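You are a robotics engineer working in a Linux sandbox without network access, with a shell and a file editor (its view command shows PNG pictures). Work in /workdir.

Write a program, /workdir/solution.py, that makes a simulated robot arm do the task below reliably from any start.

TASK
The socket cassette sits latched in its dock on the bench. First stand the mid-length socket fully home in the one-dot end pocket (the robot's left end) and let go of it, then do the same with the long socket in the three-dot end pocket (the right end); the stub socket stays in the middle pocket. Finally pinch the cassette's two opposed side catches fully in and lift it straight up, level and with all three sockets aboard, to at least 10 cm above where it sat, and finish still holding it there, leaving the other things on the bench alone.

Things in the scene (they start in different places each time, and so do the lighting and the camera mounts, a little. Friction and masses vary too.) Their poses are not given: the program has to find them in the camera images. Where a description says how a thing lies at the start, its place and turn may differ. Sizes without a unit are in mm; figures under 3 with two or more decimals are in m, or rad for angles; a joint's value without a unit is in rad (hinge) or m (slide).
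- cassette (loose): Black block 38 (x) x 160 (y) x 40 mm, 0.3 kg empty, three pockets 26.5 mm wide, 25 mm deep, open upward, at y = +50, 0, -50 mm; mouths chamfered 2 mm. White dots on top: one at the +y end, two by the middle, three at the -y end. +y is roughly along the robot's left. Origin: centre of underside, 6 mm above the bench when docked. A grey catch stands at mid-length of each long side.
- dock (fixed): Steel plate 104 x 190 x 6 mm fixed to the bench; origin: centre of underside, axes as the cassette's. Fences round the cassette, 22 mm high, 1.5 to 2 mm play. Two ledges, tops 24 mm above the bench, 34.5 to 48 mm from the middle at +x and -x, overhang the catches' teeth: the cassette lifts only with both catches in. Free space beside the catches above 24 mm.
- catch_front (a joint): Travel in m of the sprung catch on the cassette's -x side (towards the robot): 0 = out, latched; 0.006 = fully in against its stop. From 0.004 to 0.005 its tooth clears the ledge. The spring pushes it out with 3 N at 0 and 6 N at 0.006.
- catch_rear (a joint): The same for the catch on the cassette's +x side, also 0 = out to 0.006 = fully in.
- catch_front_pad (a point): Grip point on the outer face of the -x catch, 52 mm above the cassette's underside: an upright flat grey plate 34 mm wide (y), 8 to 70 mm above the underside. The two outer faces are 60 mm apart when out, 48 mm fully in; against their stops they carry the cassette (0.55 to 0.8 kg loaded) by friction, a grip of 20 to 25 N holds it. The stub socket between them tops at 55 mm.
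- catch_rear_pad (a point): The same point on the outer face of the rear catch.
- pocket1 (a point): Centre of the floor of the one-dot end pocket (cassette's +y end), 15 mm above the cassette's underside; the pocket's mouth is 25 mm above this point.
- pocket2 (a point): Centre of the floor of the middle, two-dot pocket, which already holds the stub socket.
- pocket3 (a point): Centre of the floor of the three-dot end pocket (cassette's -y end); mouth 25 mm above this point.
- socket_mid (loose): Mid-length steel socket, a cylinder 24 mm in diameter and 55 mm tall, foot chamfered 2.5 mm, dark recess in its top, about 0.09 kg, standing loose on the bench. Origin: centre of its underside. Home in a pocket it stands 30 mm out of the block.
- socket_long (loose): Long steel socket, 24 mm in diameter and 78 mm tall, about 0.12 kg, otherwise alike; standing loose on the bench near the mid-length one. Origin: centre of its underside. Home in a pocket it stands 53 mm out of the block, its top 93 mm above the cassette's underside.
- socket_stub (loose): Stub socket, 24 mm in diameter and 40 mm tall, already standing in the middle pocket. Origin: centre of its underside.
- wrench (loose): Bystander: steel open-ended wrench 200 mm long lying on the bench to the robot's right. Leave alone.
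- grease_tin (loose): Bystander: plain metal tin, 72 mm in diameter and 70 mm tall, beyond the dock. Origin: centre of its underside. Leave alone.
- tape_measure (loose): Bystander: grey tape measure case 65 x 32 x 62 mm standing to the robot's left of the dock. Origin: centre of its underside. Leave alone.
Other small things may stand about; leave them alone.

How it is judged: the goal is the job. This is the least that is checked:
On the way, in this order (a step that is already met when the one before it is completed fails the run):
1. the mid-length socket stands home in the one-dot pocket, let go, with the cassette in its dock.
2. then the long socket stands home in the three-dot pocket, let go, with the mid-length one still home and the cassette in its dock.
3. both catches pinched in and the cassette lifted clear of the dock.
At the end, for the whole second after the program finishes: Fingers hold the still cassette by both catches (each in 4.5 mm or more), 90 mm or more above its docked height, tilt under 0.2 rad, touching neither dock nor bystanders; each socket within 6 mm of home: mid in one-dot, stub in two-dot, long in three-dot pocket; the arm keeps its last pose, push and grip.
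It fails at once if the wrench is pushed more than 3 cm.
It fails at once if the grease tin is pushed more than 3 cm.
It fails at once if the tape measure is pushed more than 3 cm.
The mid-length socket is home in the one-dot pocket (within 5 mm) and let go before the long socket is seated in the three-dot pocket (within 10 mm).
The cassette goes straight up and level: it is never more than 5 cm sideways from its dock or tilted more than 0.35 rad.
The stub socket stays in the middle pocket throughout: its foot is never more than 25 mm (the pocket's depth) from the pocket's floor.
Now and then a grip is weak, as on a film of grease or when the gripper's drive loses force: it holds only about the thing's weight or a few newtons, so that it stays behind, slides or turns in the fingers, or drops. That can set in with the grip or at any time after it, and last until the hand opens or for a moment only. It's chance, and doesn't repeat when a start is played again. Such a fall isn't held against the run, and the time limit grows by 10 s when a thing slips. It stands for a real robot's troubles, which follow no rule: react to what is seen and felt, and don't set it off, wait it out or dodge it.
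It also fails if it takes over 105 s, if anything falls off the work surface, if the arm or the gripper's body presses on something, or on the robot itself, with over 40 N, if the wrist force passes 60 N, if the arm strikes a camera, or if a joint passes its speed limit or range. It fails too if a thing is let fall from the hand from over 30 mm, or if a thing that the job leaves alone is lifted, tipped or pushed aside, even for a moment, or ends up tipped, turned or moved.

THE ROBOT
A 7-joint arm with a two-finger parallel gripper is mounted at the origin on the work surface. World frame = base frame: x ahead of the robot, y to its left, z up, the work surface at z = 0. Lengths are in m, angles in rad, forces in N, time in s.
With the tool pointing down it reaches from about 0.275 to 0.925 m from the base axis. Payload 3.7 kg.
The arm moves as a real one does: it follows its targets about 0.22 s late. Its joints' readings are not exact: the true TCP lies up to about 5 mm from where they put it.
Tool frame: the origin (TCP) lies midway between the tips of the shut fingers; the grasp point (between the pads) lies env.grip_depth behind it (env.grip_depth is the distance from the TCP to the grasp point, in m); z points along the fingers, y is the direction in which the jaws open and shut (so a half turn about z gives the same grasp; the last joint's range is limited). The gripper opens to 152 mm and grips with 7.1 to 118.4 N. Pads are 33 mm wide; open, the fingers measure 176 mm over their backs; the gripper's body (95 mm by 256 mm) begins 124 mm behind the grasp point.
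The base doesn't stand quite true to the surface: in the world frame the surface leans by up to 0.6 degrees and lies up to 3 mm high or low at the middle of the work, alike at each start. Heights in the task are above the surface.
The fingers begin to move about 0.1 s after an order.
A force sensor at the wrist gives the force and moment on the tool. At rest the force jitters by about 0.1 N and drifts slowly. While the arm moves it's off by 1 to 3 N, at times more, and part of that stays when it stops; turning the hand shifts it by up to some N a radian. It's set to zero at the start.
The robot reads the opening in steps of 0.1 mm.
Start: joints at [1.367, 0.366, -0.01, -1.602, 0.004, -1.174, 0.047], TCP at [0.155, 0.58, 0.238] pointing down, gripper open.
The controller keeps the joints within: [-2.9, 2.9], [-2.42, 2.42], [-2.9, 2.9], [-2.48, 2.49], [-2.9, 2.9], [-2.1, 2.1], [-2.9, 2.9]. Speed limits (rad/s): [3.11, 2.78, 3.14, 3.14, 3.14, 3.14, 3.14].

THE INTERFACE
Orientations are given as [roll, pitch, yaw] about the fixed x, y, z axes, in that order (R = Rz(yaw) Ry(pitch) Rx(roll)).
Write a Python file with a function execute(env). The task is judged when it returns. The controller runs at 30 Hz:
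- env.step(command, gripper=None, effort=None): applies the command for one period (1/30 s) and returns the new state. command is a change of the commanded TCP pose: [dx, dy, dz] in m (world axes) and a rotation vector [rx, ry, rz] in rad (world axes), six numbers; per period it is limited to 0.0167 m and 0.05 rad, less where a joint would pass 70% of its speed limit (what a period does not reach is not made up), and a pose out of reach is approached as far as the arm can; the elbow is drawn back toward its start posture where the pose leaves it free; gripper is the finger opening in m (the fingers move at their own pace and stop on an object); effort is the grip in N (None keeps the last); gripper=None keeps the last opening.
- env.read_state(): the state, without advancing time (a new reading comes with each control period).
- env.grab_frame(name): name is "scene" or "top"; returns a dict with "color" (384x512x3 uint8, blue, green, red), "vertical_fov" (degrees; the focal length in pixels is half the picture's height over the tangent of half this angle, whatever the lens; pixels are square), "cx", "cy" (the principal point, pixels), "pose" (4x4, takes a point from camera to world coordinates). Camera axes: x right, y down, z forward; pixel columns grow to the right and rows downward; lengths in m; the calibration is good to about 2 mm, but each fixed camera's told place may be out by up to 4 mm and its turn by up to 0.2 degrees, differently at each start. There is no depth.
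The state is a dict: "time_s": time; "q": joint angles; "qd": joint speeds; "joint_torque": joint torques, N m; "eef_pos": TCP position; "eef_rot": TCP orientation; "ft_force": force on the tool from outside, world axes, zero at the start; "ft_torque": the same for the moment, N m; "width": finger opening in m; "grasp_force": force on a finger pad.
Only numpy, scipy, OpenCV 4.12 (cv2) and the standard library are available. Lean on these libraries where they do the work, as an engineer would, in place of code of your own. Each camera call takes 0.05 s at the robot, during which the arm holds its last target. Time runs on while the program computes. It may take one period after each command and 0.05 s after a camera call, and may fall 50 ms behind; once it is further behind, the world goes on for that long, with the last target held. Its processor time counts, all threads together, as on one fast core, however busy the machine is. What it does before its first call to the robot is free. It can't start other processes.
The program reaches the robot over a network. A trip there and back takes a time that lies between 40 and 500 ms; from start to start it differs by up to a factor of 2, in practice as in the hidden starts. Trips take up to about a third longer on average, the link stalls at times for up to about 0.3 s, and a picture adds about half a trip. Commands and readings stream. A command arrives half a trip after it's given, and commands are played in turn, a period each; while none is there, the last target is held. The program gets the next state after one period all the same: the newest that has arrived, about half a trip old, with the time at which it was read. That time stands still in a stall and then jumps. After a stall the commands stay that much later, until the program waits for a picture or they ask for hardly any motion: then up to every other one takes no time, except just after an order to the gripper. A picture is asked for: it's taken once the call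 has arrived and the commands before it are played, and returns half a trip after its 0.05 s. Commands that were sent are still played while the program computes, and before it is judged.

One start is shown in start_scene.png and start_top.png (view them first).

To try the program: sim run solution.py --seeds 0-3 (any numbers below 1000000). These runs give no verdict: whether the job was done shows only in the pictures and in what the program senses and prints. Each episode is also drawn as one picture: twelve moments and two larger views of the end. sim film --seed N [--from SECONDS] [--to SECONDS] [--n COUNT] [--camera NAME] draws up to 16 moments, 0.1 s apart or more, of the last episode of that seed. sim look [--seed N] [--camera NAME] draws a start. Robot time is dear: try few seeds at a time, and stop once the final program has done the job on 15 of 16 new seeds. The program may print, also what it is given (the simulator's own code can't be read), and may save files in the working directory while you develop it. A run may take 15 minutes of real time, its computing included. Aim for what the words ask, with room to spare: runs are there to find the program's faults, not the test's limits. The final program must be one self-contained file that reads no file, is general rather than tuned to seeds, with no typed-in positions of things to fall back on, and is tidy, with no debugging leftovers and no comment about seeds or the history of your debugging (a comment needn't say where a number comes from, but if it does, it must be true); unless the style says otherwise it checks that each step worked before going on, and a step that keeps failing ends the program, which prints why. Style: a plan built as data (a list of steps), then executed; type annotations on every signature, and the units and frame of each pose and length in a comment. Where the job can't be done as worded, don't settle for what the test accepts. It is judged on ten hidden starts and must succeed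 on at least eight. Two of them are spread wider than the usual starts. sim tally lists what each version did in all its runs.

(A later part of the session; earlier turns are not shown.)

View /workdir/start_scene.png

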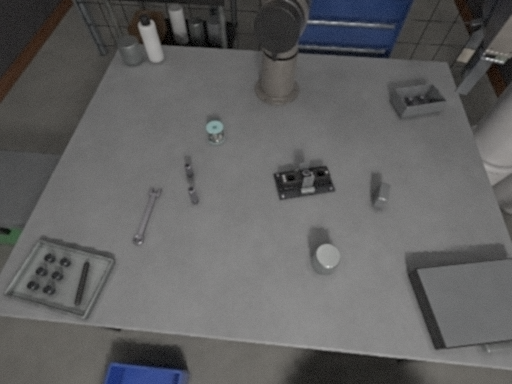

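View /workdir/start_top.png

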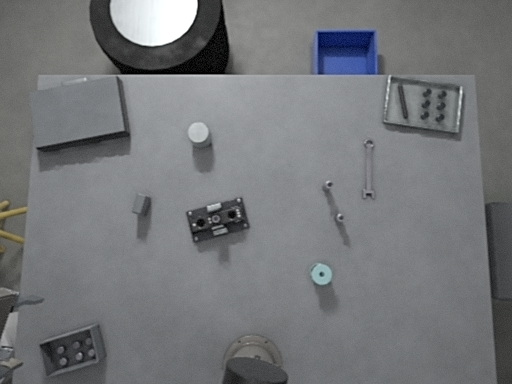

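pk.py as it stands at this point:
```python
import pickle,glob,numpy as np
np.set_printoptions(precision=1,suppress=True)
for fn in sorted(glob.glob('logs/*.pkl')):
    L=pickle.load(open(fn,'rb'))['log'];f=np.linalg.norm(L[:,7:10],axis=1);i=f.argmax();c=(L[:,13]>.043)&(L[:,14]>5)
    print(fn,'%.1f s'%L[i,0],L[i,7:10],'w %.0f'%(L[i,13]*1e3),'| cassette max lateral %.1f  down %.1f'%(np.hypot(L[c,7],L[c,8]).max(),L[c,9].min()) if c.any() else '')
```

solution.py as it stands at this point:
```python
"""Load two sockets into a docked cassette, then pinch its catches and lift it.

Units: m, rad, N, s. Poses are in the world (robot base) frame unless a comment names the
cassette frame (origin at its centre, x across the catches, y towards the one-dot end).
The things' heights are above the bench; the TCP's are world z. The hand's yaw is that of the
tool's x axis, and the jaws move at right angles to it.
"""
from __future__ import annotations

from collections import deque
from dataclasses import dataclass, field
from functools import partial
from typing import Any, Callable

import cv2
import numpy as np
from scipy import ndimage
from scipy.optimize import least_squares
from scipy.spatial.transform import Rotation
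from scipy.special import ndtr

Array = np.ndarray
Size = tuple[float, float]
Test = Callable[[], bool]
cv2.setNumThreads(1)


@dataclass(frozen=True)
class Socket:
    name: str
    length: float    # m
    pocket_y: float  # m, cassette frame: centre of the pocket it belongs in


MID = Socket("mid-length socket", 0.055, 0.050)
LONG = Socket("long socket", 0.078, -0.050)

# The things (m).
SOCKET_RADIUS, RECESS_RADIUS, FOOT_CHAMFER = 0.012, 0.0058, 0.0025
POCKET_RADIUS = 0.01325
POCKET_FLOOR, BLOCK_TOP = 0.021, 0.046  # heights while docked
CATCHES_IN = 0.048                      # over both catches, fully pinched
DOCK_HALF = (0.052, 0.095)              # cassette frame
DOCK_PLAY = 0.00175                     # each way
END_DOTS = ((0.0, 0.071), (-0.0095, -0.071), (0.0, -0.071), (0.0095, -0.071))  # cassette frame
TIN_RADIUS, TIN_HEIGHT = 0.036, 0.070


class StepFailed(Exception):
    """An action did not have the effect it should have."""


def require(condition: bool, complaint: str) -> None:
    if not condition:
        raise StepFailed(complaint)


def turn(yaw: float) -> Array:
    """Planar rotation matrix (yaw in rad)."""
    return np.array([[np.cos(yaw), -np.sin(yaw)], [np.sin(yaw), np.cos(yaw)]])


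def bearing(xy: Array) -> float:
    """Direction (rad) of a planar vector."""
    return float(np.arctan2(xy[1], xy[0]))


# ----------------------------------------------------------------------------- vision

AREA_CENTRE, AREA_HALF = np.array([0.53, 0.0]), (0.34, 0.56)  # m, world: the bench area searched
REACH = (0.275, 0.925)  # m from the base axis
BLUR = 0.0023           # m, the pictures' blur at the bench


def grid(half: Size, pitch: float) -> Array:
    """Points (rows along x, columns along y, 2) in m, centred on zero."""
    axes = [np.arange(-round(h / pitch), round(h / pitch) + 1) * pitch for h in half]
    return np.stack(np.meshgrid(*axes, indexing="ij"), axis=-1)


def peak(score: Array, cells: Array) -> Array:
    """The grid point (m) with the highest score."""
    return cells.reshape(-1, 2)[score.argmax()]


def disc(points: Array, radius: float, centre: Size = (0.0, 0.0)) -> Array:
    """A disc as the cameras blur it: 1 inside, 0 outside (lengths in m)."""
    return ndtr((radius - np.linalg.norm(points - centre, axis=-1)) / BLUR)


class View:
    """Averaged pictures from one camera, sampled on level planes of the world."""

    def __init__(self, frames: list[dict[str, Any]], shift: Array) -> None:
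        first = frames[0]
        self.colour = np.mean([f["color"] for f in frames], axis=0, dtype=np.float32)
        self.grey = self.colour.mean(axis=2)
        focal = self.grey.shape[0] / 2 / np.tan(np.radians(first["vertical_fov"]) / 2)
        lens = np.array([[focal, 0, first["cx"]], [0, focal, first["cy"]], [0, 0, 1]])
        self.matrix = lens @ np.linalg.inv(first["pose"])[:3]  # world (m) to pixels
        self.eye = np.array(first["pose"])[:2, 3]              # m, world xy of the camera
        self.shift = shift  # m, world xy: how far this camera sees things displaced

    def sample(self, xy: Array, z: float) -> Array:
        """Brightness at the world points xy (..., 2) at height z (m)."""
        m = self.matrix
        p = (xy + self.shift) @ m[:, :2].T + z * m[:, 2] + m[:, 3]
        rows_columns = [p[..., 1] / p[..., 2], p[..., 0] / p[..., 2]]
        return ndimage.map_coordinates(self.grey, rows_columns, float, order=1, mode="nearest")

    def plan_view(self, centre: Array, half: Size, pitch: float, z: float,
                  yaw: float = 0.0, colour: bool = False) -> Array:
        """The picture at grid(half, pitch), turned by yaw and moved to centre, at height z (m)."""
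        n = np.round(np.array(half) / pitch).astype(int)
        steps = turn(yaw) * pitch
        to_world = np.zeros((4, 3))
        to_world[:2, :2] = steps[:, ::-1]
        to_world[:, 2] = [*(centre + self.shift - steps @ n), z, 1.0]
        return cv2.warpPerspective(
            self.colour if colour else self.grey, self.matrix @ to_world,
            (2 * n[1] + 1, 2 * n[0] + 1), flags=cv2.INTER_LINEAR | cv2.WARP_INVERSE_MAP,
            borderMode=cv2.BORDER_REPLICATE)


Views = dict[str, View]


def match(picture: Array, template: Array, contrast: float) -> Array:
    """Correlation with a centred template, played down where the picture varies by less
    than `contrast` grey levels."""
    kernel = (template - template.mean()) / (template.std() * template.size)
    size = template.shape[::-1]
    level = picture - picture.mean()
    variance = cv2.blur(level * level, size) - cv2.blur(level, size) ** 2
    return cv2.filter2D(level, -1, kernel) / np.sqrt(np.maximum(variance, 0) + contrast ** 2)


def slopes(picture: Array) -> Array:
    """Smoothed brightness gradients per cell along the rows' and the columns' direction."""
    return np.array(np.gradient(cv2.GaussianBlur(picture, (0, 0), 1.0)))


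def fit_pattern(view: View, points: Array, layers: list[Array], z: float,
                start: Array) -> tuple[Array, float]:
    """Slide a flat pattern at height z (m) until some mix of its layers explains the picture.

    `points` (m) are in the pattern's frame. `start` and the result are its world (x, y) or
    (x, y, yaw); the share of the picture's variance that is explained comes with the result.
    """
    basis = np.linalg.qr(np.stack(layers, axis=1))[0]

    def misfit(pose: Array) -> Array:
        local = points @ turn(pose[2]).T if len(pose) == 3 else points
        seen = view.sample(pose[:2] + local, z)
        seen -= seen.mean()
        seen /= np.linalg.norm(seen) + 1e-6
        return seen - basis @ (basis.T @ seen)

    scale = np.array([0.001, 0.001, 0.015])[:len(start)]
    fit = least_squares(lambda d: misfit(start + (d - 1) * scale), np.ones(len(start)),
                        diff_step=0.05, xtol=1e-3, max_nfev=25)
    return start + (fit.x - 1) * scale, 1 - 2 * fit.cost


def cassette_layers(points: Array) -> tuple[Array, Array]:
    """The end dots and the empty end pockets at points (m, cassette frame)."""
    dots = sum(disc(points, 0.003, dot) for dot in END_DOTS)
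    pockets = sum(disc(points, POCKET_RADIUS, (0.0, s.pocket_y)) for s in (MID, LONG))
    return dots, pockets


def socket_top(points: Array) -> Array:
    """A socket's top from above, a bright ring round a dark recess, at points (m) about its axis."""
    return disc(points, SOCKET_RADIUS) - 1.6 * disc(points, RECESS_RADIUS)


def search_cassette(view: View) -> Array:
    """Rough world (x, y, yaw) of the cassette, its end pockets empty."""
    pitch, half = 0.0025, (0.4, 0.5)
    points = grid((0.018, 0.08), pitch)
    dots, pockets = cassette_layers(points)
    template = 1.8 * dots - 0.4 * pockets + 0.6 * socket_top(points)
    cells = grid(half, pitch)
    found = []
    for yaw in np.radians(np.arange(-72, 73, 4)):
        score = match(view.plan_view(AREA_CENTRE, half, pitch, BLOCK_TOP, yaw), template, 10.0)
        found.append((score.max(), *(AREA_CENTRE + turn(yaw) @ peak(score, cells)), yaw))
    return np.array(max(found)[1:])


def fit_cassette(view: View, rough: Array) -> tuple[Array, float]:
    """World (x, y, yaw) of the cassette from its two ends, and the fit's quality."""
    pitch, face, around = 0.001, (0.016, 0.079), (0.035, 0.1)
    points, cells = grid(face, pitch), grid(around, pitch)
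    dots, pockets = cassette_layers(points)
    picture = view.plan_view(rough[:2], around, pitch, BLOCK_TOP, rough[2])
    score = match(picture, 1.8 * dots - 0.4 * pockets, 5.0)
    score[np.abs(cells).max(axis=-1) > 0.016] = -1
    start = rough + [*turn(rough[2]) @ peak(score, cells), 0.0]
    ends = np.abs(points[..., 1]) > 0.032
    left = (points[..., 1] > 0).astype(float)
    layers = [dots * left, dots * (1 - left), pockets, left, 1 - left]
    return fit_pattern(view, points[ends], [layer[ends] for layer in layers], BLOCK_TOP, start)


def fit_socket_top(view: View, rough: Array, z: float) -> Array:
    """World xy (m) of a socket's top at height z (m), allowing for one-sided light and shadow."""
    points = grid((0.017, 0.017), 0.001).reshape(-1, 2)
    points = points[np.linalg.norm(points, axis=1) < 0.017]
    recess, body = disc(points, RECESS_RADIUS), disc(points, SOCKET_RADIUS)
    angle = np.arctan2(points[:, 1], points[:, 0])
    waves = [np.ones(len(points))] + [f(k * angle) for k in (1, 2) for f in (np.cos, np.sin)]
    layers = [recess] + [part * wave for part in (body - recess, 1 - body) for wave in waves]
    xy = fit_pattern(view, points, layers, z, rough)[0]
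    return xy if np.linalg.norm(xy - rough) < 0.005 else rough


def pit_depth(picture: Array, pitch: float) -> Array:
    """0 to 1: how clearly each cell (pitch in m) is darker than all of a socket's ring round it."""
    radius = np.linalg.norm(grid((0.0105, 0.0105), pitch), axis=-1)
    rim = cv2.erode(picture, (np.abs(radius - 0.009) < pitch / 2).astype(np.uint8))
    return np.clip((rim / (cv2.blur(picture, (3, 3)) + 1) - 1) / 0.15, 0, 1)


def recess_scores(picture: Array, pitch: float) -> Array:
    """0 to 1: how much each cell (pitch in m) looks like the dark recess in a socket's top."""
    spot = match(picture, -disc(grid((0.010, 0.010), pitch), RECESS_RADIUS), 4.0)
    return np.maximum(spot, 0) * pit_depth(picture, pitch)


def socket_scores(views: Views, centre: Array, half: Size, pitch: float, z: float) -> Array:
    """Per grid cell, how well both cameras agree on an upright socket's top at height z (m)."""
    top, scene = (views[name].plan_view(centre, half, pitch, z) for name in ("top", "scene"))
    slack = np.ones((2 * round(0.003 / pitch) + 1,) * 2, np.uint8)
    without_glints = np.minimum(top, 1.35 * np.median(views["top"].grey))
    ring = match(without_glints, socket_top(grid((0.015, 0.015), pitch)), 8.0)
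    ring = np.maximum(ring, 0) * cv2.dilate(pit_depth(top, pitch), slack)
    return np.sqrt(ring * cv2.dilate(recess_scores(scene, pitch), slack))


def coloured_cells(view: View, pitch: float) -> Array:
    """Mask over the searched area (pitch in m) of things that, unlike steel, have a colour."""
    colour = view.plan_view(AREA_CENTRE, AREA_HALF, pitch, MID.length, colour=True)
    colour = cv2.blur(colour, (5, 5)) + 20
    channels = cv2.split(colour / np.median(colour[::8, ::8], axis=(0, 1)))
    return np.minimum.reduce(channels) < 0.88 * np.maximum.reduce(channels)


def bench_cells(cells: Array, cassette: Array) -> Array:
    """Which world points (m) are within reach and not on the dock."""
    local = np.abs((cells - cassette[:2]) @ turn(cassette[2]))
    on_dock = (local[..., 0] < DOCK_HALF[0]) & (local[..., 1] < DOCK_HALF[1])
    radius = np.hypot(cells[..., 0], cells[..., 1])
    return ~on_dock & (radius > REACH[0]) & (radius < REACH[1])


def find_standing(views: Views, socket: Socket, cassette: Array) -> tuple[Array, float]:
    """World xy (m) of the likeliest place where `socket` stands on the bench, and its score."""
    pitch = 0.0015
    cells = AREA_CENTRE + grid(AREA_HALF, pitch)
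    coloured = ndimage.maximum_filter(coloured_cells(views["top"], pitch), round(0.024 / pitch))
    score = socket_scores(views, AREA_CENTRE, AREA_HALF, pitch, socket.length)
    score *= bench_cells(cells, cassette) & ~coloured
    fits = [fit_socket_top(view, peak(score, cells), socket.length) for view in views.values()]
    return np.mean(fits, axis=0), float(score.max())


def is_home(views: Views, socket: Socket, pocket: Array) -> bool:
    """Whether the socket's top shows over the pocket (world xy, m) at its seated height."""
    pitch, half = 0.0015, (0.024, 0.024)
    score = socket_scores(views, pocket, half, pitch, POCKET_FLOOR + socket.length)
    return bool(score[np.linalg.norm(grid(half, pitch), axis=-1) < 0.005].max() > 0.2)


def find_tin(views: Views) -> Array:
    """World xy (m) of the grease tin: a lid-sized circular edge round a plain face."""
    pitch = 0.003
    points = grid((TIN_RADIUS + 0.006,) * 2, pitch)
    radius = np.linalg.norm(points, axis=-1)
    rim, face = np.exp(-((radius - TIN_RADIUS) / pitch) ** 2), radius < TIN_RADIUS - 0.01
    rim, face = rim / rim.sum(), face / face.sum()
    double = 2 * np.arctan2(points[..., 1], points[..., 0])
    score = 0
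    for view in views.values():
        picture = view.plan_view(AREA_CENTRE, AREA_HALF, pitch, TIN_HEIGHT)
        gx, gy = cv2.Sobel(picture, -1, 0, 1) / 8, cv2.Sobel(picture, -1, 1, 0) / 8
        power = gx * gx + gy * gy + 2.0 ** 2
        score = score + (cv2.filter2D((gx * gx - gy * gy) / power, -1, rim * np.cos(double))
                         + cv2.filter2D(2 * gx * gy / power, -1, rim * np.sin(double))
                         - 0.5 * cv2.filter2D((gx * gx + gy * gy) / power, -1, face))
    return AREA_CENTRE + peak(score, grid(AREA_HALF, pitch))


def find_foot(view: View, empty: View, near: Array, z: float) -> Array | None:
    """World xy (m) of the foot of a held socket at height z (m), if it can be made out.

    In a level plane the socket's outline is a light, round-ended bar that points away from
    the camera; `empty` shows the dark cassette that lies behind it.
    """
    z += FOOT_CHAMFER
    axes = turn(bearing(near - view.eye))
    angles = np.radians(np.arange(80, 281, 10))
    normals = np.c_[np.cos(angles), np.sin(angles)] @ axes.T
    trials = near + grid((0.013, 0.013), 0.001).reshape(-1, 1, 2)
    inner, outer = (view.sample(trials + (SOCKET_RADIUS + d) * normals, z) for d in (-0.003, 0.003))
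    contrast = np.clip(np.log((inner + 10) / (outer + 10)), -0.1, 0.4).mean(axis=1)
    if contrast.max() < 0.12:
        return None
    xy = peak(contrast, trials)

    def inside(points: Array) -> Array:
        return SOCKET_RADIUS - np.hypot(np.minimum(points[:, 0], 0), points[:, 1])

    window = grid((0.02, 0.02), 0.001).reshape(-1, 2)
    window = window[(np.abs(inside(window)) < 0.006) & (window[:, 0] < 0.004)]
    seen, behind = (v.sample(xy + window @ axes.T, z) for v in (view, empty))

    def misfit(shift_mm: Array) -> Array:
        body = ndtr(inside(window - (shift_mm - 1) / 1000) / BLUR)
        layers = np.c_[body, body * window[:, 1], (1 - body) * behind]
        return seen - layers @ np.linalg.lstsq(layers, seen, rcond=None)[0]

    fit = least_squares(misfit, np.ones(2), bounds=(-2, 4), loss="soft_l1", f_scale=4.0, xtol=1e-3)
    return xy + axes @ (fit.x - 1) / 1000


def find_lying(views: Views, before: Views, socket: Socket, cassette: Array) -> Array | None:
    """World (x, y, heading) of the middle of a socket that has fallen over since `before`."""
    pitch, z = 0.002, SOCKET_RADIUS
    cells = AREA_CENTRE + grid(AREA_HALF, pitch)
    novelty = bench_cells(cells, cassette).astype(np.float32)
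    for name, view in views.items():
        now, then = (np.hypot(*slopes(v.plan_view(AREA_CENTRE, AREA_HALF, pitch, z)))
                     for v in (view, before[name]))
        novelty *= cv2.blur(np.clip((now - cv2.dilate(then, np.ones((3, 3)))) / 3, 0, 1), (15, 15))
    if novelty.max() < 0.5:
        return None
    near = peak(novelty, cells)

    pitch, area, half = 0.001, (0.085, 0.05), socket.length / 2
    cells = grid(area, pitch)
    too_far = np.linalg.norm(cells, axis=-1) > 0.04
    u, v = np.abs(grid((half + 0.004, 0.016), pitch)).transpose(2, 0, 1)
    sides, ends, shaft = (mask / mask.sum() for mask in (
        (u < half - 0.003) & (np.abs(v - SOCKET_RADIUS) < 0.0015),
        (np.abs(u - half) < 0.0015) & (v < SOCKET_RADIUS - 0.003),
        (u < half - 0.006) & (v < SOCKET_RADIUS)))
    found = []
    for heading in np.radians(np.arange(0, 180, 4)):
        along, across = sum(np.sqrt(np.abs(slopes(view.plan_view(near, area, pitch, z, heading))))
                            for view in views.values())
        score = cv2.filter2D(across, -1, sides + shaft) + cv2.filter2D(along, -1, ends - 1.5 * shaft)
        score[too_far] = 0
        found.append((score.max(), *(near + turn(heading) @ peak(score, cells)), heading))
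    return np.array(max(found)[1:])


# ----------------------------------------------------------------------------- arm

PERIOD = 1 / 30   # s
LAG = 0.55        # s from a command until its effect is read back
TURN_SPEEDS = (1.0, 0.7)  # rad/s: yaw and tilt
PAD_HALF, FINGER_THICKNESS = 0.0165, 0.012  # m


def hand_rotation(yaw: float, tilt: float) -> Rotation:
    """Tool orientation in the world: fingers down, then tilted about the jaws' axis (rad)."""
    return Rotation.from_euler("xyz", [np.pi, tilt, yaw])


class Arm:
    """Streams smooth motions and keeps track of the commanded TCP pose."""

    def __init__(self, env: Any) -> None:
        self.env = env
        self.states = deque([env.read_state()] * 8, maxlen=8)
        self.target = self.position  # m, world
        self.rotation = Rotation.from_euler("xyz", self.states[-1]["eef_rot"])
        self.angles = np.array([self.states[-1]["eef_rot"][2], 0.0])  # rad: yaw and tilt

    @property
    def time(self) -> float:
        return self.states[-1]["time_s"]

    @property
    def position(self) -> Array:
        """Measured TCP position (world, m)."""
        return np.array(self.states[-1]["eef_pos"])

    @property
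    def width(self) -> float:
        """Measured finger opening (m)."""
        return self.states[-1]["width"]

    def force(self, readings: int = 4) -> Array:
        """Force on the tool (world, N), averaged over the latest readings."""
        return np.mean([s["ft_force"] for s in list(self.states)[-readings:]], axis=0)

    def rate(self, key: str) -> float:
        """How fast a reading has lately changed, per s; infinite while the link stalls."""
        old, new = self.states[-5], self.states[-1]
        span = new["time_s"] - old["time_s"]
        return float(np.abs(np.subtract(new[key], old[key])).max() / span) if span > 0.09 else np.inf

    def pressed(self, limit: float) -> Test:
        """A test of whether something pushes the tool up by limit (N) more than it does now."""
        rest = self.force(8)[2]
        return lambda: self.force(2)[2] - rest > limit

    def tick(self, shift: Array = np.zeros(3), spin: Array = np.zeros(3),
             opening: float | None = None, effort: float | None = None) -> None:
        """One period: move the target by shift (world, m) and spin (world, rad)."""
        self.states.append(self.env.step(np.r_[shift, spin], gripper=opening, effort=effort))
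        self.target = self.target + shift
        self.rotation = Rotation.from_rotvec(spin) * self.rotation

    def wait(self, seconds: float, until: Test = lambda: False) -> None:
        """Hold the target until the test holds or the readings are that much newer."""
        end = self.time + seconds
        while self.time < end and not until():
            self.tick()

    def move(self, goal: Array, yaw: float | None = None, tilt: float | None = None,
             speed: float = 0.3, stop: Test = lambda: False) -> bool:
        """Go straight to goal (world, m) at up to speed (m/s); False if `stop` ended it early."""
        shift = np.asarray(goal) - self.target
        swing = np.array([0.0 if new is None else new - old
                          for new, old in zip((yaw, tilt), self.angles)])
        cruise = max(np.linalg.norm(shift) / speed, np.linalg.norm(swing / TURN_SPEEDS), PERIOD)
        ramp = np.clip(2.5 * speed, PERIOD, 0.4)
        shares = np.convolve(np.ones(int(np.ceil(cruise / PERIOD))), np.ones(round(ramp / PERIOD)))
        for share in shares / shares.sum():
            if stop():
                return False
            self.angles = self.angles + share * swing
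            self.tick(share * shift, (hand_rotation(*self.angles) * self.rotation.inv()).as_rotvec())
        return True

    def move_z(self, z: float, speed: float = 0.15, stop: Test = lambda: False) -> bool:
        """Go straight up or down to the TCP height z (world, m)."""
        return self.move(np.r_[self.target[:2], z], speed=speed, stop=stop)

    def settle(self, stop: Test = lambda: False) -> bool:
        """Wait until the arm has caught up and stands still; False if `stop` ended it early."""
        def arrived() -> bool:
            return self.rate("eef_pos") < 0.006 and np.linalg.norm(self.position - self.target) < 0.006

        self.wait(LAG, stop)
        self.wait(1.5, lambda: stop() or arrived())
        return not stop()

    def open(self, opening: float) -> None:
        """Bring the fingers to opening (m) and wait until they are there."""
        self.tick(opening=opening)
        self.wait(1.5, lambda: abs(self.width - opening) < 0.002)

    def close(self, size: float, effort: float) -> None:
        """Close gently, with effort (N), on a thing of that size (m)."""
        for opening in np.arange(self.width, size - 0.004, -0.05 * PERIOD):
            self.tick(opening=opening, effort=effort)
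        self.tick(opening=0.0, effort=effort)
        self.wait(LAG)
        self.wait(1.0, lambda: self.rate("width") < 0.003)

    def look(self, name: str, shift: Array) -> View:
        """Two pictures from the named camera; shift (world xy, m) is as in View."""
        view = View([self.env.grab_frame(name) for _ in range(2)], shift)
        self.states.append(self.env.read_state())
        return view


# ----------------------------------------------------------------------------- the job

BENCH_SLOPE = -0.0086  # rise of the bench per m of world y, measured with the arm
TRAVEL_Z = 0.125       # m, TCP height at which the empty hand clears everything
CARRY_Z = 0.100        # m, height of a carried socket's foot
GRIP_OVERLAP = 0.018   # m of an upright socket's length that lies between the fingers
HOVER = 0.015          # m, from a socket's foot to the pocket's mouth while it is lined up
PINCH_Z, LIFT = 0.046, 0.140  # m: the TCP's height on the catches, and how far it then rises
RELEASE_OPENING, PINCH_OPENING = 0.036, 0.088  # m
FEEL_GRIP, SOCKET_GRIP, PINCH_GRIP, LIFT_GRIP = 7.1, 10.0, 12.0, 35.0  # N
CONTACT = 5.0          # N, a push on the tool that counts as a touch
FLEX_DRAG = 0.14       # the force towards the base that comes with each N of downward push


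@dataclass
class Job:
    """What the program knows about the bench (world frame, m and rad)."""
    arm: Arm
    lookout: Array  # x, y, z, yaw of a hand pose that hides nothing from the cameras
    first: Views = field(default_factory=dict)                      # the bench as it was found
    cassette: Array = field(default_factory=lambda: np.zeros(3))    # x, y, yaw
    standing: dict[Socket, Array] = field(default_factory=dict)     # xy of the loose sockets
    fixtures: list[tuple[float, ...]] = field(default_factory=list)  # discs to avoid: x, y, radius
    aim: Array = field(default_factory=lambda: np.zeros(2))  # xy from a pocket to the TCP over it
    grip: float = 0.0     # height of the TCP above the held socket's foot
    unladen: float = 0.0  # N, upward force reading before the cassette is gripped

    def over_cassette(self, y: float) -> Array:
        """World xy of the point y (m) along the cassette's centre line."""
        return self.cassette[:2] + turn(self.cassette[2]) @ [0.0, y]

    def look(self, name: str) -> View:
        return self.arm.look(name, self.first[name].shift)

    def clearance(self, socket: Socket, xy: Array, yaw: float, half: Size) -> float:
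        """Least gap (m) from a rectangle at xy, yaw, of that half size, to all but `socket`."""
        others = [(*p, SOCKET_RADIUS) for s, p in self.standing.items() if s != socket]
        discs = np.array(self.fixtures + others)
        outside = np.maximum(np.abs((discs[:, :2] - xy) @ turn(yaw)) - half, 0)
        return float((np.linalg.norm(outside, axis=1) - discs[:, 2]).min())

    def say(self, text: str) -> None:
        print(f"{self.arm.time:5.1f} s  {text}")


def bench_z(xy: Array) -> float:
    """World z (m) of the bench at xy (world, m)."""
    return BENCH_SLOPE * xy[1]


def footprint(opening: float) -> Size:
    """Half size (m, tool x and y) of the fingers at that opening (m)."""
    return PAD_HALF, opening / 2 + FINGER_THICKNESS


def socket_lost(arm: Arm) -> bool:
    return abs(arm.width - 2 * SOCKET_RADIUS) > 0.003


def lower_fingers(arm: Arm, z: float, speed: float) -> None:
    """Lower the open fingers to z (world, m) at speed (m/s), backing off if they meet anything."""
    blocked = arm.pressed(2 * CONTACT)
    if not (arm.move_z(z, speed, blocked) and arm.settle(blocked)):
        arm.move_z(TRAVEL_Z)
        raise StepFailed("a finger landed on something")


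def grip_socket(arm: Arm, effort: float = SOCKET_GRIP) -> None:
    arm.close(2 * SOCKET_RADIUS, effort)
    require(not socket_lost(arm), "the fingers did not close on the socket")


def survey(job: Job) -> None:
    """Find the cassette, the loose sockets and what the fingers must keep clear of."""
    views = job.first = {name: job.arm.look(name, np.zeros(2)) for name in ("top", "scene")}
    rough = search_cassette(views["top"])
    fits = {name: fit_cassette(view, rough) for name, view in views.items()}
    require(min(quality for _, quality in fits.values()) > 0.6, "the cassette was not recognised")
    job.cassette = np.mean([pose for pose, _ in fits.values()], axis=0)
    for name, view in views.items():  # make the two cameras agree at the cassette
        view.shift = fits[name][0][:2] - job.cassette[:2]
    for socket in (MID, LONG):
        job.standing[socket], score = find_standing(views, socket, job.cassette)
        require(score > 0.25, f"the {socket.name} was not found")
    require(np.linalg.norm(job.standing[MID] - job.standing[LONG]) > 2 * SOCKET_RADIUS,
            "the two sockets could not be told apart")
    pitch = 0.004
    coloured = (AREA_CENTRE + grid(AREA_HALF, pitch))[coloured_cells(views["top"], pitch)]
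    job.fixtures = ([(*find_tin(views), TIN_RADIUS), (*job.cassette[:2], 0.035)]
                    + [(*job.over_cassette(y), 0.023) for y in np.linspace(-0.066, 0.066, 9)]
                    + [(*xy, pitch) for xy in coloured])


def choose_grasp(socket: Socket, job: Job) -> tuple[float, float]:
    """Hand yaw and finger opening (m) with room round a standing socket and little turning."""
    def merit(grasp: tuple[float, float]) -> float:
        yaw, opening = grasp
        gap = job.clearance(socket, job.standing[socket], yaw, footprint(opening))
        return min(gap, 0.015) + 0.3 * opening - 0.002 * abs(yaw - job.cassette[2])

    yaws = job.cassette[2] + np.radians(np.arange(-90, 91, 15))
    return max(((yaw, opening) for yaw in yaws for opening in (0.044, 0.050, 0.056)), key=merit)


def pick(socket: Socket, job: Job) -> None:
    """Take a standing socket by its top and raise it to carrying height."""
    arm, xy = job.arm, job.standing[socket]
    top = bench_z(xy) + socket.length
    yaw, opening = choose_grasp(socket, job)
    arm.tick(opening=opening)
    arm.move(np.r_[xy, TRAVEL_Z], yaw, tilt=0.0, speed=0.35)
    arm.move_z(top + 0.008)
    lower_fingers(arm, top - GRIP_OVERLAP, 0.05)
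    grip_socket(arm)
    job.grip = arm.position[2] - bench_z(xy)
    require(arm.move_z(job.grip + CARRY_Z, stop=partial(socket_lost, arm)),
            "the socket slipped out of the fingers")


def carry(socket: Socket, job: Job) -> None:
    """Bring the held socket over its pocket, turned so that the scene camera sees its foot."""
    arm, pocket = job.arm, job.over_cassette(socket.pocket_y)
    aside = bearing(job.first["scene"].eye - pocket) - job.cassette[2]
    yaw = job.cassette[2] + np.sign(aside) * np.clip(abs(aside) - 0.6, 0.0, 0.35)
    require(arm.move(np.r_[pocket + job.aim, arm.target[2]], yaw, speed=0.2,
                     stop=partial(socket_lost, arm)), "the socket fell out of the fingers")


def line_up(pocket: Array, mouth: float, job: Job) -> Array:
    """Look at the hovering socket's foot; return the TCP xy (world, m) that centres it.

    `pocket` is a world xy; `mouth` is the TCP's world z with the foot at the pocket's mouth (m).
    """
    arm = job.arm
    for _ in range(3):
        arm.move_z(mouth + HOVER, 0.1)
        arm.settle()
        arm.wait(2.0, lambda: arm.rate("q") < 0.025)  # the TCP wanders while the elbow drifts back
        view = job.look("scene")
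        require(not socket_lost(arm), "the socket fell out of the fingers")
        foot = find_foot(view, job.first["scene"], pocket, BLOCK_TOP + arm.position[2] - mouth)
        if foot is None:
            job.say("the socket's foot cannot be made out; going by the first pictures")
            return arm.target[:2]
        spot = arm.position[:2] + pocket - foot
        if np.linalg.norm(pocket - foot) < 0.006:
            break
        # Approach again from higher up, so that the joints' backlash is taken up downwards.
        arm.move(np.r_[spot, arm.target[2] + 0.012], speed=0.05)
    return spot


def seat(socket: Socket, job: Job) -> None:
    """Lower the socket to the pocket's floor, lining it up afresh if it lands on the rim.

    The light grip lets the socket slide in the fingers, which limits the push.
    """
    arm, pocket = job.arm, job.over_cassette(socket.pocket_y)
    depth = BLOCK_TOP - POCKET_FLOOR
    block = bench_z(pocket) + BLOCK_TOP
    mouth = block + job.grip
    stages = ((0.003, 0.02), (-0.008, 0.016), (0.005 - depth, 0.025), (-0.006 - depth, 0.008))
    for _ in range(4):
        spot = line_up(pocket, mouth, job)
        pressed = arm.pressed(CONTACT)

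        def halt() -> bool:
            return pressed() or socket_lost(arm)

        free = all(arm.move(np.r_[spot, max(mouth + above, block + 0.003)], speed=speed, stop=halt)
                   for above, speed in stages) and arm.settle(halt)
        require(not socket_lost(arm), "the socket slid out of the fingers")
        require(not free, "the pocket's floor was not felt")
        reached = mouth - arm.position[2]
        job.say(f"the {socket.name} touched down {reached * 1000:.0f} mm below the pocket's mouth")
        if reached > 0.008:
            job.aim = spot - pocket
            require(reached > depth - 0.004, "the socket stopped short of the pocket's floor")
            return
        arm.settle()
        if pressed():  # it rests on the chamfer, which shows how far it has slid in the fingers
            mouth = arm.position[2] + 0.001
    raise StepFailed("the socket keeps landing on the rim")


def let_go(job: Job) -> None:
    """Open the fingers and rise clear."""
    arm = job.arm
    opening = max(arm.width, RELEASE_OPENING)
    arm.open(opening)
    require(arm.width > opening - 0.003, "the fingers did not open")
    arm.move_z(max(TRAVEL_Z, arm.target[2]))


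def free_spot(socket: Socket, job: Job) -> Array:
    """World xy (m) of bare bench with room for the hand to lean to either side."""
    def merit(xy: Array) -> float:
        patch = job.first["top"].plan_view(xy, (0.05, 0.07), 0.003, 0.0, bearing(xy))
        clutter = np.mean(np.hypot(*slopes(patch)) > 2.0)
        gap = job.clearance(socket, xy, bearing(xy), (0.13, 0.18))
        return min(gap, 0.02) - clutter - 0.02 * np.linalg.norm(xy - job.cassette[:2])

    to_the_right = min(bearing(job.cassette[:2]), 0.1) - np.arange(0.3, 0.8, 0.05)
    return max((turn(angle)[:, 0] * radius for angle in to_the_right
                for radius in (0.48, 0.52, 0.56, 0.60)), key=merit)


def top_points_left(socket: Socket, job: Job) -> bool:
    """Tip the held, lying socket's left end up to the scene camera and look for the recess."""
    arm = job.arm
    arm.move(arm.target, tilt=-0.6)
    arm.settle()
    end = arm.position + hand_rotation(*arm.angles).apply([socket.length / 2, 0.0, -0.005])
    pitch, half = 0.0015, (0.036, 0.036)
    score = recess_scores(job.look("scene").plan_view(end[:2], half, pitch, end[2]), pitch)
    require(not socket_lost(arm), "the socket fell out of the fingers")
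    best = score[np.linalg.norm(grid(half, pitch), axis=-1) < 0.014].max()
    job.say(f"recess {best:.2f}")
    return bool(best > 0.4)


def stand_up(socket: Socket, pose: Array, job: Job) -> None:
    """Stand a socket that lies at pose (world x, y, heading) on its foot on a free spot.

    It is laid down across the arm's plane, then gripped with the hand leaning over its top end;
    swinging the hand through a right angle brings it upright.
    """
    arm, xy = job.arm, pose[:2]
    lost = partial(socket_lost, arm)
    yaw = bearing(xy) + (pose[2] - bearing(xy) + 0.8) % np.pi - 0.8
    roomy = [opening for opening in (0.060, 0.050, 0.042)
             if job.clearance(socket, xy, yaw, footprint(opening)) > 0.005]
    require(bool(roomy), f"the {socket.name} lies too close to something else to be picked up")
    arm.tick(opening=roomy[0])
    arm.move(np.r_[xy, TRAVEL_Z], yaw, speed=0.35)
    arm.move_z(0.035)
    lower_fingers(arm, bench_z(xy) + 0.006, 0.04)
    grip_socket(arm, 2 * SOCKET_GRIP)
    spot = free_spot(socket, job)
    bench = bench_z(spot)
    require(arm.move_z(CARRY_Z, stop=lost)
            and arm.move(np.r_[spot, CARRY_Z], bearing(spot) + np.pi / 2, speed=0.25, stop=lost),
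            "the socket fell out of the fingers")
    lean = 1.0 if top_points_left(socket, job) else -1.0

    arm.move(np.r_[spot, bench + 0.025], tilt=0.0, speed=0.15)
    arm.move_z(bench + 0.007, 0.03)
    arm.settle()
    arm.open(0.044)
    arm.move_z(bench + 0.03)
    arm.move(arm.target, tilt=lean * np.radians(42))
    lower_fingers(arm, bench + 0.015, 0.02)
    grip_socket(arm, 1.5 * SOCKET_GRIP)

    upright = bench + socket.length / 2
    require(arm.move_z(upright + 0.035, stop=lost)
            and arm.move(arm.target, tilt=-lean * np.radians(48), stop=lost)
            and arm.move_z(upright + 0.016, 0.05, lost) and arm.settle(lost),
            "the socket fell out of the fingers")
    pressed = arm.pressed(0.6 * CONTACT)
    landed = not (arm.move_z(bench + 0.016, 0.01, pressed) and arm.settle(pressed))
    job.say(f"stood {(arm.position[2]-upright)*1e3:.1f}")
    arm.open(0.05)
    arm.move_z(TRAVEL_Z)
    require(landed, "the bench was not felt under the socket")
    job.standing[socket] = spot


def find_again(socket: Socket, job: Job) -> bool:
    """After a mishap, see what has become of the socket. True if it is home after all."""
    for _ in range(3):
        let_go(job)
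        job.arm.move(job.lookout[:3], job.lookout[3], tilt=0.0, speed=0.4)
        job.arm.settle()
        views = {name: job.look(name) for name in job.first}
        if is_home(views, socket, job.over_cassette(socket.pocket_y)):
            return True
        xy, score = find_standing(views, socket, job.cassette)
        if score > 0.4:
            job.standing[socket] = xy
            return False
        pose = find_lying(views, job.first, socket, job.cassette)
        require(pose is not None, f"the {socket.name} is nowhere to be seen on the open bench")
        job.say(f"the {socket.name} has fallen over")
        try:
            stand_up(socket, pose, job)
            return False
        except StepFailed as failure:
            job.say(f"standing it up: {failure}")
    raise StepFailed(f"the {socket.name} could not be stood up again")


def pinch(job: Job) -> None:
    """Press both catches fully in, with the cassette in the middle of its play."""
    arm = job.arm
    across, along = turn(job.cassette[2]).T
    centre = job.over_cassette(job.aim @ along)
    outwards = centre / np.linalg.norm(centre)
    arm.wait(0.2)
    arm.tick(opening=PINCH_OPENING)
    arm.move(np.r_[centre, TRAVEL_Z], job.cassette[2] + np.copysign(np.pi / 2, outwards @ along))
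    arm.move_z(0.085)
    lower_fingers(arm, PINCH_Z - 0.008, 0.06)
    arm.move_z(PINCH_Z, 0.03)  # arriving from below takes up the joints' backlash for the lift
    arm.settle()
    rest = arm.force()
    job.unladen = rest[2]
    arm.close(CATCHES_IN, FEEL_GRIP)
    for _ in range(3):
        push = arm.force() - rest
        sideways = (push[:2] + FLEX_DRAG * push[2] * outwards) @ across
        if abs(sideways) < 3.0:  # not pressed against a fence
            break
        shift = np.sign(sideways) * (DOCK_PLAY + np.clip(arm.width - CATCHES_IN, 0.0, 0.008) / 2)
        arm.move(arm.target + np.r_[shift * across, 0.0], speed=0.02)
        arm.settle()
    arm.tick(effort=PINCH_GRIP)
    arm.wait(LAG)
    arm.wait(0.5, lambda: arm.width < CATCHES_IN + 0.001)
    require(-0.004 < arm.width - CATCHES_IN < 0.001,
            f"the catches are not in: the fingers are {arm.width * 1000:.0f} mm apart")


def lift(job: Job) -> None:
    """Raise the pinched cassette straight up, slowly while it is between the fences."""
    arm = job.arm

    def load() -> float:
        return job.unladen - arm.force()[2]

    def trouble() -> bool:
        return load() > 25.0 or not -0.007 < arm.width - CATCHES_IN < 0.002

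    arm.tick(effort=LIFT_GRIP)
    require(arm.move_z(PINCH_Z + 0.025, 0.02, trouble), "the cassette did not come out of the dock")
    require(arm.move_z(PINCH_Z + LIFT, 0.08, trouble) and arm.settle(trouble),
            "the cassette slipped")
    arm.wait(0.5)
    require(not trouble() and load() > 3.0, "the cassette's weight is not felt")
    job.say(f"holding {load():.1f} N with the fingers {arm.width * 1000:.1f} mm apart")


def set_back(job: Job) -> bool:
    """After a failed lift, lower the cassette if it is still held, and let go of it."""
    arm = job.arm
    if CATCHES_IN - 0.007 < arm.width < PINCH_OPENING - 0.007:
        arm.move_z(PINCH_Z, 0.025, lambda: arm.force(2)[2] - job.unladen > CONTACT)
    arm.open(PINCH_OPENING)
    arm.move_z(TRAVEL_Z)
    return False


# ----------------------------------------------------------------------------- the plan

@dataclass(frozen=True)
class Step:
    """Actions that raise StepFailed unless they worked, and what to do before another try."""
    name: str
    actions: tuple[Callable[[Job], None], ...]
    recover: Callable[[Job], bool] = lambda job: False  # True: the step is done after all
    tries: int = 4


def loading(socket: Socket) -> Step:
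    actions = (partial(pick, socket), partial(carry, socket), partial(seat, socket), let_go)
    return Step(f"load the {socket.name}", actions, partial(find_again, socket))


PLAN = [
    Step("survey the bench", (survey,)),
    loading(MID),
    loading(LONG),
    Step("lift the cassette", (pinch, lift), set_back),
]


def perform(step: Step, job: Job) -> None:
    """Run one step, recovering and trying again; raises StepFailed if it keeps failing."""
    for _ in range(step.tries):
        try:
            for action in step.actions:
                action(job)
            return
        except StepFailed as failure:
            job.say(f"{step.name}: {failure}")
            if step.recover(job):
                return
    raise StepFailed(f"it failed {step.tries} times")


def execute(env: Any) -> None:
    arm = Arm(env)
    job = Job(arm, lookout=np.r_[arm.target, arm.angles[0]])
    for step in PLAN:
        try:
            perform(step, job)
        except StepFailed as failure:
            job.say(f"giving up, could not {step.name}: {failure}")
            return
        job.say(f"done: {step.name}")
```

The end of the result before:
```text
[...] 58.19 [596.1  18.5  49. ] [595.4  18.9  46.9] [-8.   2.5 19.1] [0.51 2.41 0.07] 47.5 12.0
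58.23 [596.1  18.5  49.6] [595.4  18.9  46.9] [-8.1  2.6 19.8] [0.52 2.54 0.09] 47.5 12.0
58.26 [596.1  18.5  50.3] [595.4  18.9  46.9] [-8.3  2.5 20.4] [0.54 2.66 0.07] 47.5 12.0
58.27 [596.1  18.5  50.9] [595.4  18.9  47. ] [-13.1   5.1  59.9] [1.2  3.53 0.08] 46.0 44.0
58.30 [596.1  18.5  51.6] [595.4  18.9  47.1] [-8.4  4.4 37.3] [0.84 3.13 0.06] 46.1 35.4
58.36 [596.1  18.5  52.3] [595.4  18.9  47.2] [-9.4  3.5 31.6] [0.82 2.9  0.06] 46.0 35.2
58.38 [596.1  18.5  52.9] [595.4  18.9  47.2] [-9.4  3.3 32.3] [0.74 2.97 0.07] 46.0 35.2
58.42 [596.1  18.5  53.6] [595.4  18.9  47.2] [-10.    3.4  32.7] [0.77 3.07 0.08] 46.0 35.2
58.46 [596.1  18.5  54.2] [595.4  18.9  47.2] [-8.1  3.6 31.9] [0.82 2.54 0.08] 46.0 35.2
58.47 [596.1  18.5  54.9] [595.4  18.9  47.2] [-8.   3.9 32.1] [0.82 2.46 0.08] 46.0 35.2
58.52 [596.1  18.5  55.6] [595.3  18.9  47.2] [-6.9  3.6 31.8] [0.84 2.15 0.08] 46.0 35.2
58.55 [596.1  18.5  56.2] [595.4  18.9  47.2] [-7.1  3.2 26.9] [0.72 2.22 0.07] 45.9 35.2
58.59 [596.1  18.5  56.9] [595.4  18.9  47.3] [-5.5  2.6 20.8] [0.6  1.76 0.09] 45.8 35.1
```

```bash
cd /workdir; python3 - <<'E'
s=open('solution.py').read()
def rep(a,b):
    global s
    assert s.count(a)==1,a
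    s=s.replace(a,b)
rep("    aim: Array = field(default_factory=lambda: np.zeros(2))  # xy from a pocket to the TCP over it\n",
    "    aims: list[Array] = field(default_factory=lambda: [np.zeros(2)])  # xy, from pocket to TCP\n")
rep("    def look(self, name: str) -> View:\n        return self.arm",'''    def aim(self) -> Array:
        """World xy (m) to add to a place seen on the cassette to bring the TCP over it."""
        return np.median(self.aims, axis=0)

    def look(self, name: str) -> View:
        return self.arm''')
rep("pocket + job.aim,","pocket + job.aim(),")
rep("job.aim = spot - pocket","job.aims.append(spot - pocket)")
rep("job.aim @ along","job.aim() @ along")
rep('''        arm.move(arm.target + np.r_[shift * across, 0.0], speed=0.02)
        arm.settle()''','''        arm.move(arm.target + np.r_[shift * across, 0.0], speed=0.02)
        arm.wait(2 * LAG)''')
rep('''    arm.tick(effort=LIFT_GRIP)
    require(arm.move_z(PINCH_Z + 0.025, 0.02, trouble), "the cassette did not come out of the dock")
''','''    # The firm grip comes only once the cassette hangs: on the dock it would let forces build up.
    require(arm.move_z(PINCH_Z + 0.012, 0.015, trouble), "the cassette did not come off the dock")
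    arm.tick(effort=LIFT_GRIP)
    require(arm.move_z(PINCH_Z + 0.028, 0.02, trouble), "the cassette did not clear the fences")
''')
i=s.index('def top_points_left');j=s.index('def stand_up')
s=s[:i]+'''def see_recess(near: Array, job: Job) -> Array | None:
    """World xy (m) of a socket's recess that the scene camera shows close to the point `near`."""
    pitch, half = 0.0015, (0.04, 0.04)
    cells = grid(half, pitch)
    score = recess_scores(job.look("scene").plan_view(near[:2], half, pitch, near[2]), pitch)
    score[np.linalg.norm(cells, axis=-1) > 0.02] = 0
    return near[:2] + peak(score, cells) if score.max() > 0.35 else None


'''+s[j:]
i=s.index('def stand_up');j=s.index('def find_again')
s=s[:i]+'''def pick_lying(socket: Socket, pose: Array, job: Job) -> None:
    """Take a socket that lies at pose (world x, y, heading) by its middle and raise it."""
    arm, xy = job.arm, pose[:2]
    yaw = bearing(xy) + (pose[2] - bearing(xy) + 0.8) % np.pi - 0.8
    roomy = [opening for opening in (0.060, 0.050, 0.042)
             if job.clearance(socket, xy, yaw, footprint(opening)) > 0.005]
    require(bool(roomy), f"the {socket.name} lies too close to something else to be picked up")
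    arm.tick(opening=roomy[0])
    arm.move(np.r_[xy, TRAVEL_Z], yaw, speed=0.35)
    arm.move_z(0.035)
    lower_fingers(arm, bench_z(xy) + 0.006, 0.04)
    grip_socket(arm, 2 * SOCKET_GRIP)
    require(arm.move_z(CARRY_Z, stop=partial(socket_lost, arm)), DROPPED)


def grip_aslant(socket: Socket, spot: Array, job: Job) -> None:
    """Lay the held socket on spot (world xy, m) and grip it with the hand leaning over its top."""
    arm, bench = job.arm, bench_z(spot)
    lost = partial(socket_lost, arm)
    # Laid across the arm's plane, its left end is tipped up to the scene camera.
    require(arm.move(np.r_[spot, CARRY_Z], bearing(spot) + np.pi / 2, speed=0.25, stop=lost)
            and arm.move(arm.target, tilt=-0.6, stop=lost) and arm.settle(lost), DROPPED)
    left_end = arm.position + hand_rotation(*arm.angles).apply([socket.length / 2, 0.0, -0.005])
    top_is_left = see_recess(left_end, job) is not None
    require(not lost() and arm.move(np.r_[spot, bench + 0.025], tilt=0.0, speed=0.15, stop=lost)
            and arm.move_z(bench + 0.007, 0.03, lost) and arm.settle(lost), DROPPED)
    arm.open(0.044)
    arm.move_z(bench + 0.03)
    arm.move(arm.target, tilt=np.radians(42 if top_is_left else -42))
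    lower_fingers(arm, bench + 0.015, 0.02)
    grip_socket(arm, 1.2 * SOCKET_GRIP)


def swing_upright(socket: Socket, spot: Array, job: Job) -> None:
    """Swing the leaning hand through a right angle and stand the socket on spot (world xy, m)."""
    arm, bench = job.arm, bench_z(spot)
    lost = partial(socket_lost, arm)
    middle = bench + socket.length / 2
    tilt = arm.angles[1] - np.copysign(np.pi / 2, arm.angles[1])
    require(arm.move_z(middle + 0.035, stop=lost) and arm.move(arm.target, tilt=tilt, stop=lost)
            and arm.move_z(middle + 0.016, 0.05, lost) and arm.settle(lost), DROPPED)
    pressed = arm.pressed(0.6 * CONTACT)
    if arm.move_z(bench + 0.016, 0.01, pressed):
        arm.settle(pressed)
    arm.open(0.056)
    arm.move_z(TRAVEL_Z)
    arm.move(arm.target, bearing(job.first["scene"].eye - spot), tilt=0.0)
    arm.settle()
    xy = see_recess(np.r_[spot, socket.length], job)
    require(xy is not None, "the socket is not seen standing")
    job.standing[socket] = xy


'''+s[j:]
rep("            stand_up(socket, pose, job)\n","            spot = free_spot(socket, job)\n            pick_lying(socket, pose, job)\n            grip_aslant(socket, spot, job)\n            swing_upright(socket, spot, job)\n")
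s=s.replace('"the socket fell out of the fingers"','DROPPED').replace('"the socket slipped out of the fingers"','DROPPED').replace('"the socket slid out of the fingers"','DROPPED')
rep("FLEX_DRAG = 0.14       # the force towards the base that comes with each N of downward push\n",'FLEX_DRAG = 0.14       # the force towards the base that comes with each N of downward push\nDROPPED = "the socket slipped out of the fingers"\n')
rep("stop=partial(socket_lost, arm)),\n            DROPPED)","stop=partial(socket_lost, arm)), DROPPED)")
open('solution.py','w').write(s)
E
cat > t6.py <<'E'
from solution import *
import pickle
D=pickle.load(open('logs/30643862.pkl','rb'));idx=sorted({j for j,n,f in D['fr'] if n=='top'})
cv2.imwrite('z.png',np.hstack([np.clip(View([f for j,n,f in D['fr'] if j==idx[1] and n==m][:2],np.zeros(2)).plan_view(np.array([.58,.05]),(.22,.3),.001,.012)*1.4,0,255).astype(np.uint8) for m in('top','scene')]))
E
python3 t6.py
cat > part_inj2.py <<'E'

# test harness: let the cassette go once during its lift
_step=_Rec.step
def _inj(s,c,gripper=None,effort=None):
    if not hasattr(s,'n'):
        s.n=-1;s.when=np.random.default_rng(int(abs(s.fr[0][2]['pose'][1,3])*1e12)%10**8).integers(5,85)
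    if effort==LIFT_GRIP and s.n<0:s.n=0
    if s.n>=0:s.n+=1
    if s.n==s.when:print('INJECT',s.when)
    if s.when<=s.n<s.when+6 and gripper is None:gripper=.053
    if s.n==s.when+6 and gripper is None and s.log[-1][13]<.06:gripper=0.0
    return _step(s,c,gripper,effort)
_Rec.step=_inj
E
cat solution.py part_rec.py > dev.py; cat dev.py part_inj2.py > inj3.py; rm logs/*;  sim run inj3.py --seeds 30-34 | grep -v "done: [sl][uo]\|printed"; python3 pk.py
```

View /workdir/z.png

```text
seed 30: ran (53.98 s, 0.38 s of it while the program computed)
  peaks (forces smoothed over 0.04 s; joint_speed as a share of its limit): {'wrist_N': 58.67, 'joint_speed': 0.28}
     15.6 s  the mid-length socket touched down 25 mm below the pocket's mouth
     29.0 s  the long socket touched down 25 mm below the pocket's mouth
    INJECT 6
     39.0 s  lift the cassette: the cassette did not clear the fences
     52.0 s  holding 6.0 N with the fingers 46.0 mm apart
     52.0 s  done: lift the cassette
    log 71177199
seed 31: ran (61.59 s, 0.53 s of it while the program computed)
  peaks (forces smoothed over 0.04 s; joint_speed as a share of its limit): {'wrist_N': 21.38, 'joint_speed': 0.29}
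     17.0 s  the mid-length socket touched down 25 mm below the pocket's mouth
     29.7 s  the long socket touched down 25 mm below the pocket's mouth
    INJECT 67
     41.9 s  lift the cassette: the cassette slipped
     59.6 s  holding 5.4 N with the fingers 45.4 mm apart
     59.6 s  done: lift the cassette
    log 70892767
seed 32: stopped at 58.53 s: the force at the wrist passed 60 N (58.53 s, 0.23 s of it while the program computed)
  peaks (forces smoothed over 0.04 s; joint_speed as a share of its limit): {'wrist_N': 60.42, 'joint_speed': 0.28}
     15.9 s  the mid-length socket touched down 25 mm below the pocket's mouth
     30.1 s  the long socket touched down 25 mm below the pocket's mouth
    INJECT 56
     42.2 s  lift the cassette: the cassette slipped
     52.2 s  lift the cassette: a finger landed on something
     55.8 s  lift the cassette: a finger landed on something
    log 79333719
seed 33: ran (61.53 s, 0.54 s of it while the program computed)
  peaks (forces smoothed over 0.04 s; joint_speed as a share of its limit): {'wrist_N': 21.47, 'joint_speed': 0.29}
     17.0 s  the mid-length socket touched down 25 mm below the pocket's mouth
     31.4 s  the long socket touched down 25 mm below the pocket's mouth
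    INJECT 23
     43.7 s  lift the cassette: the cassette slipped
     59.2 s  holding 6.1 N with the fingers 45.4 mm apart
     59.2 s  done: lift the cassette
    log 49323181
seed 34: ran (72.78 s, 0.33 s of it while the program computed)
  peaks (forces smoothed over 0.04 s; joint_speed as a share of its limit): {'wrist_N': 20.15, 'joint_speed': 0.28}
     23.4 s  the mid-length socket touched down 25 mm below the pocket's mouth
     38.2 s  the long socket touched down 25 mm below the pocket's mouth
    INJECT 49
     51.8 s  lift the cassette: the cassette slipped
     70.4 s  holding 6.1 N with the fingers 45.3 mm apart
     70.4 s  done: lift the cassette
    log 66042420
seed 30 drawn, picture: /workdir/pics/film_92_30.png
seed 31 drawn, picture: /workdir/pics/film_92_31.png
seed 32 drawn, picture: /workdir/pics/film_92_32.png
seed 33 drawn, picture: /workdir/pics/film_92_33.png
seed 34 drawn, picture: /workdir/pics/film_92_34.png
5 run
logs/49323181.pkl 41.9 s [-2.9  2.1 22. ] w 48 | cassette max lateral 7.2  down -8.3
logs/66042420.pkl 48.5 s [-2.8  0.7 22. ] w 47 | cassette max lateral 7.2  down -13.9
logs/70892767.pkl 29.9 s [-1.4  0.6 21.7] w 24 | cassette max lateral 5.7  down -12.6
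logs/71177199.pkl 40.2 s [-15.2  -1.8  62.6] w 46 | cassette max lateral 15.9  down -8.3
logs/79333719.pkl 48.1 s [ 1.  -1.8 59.6] w 48 | cassette max lateral 19.6  down -10.3
```

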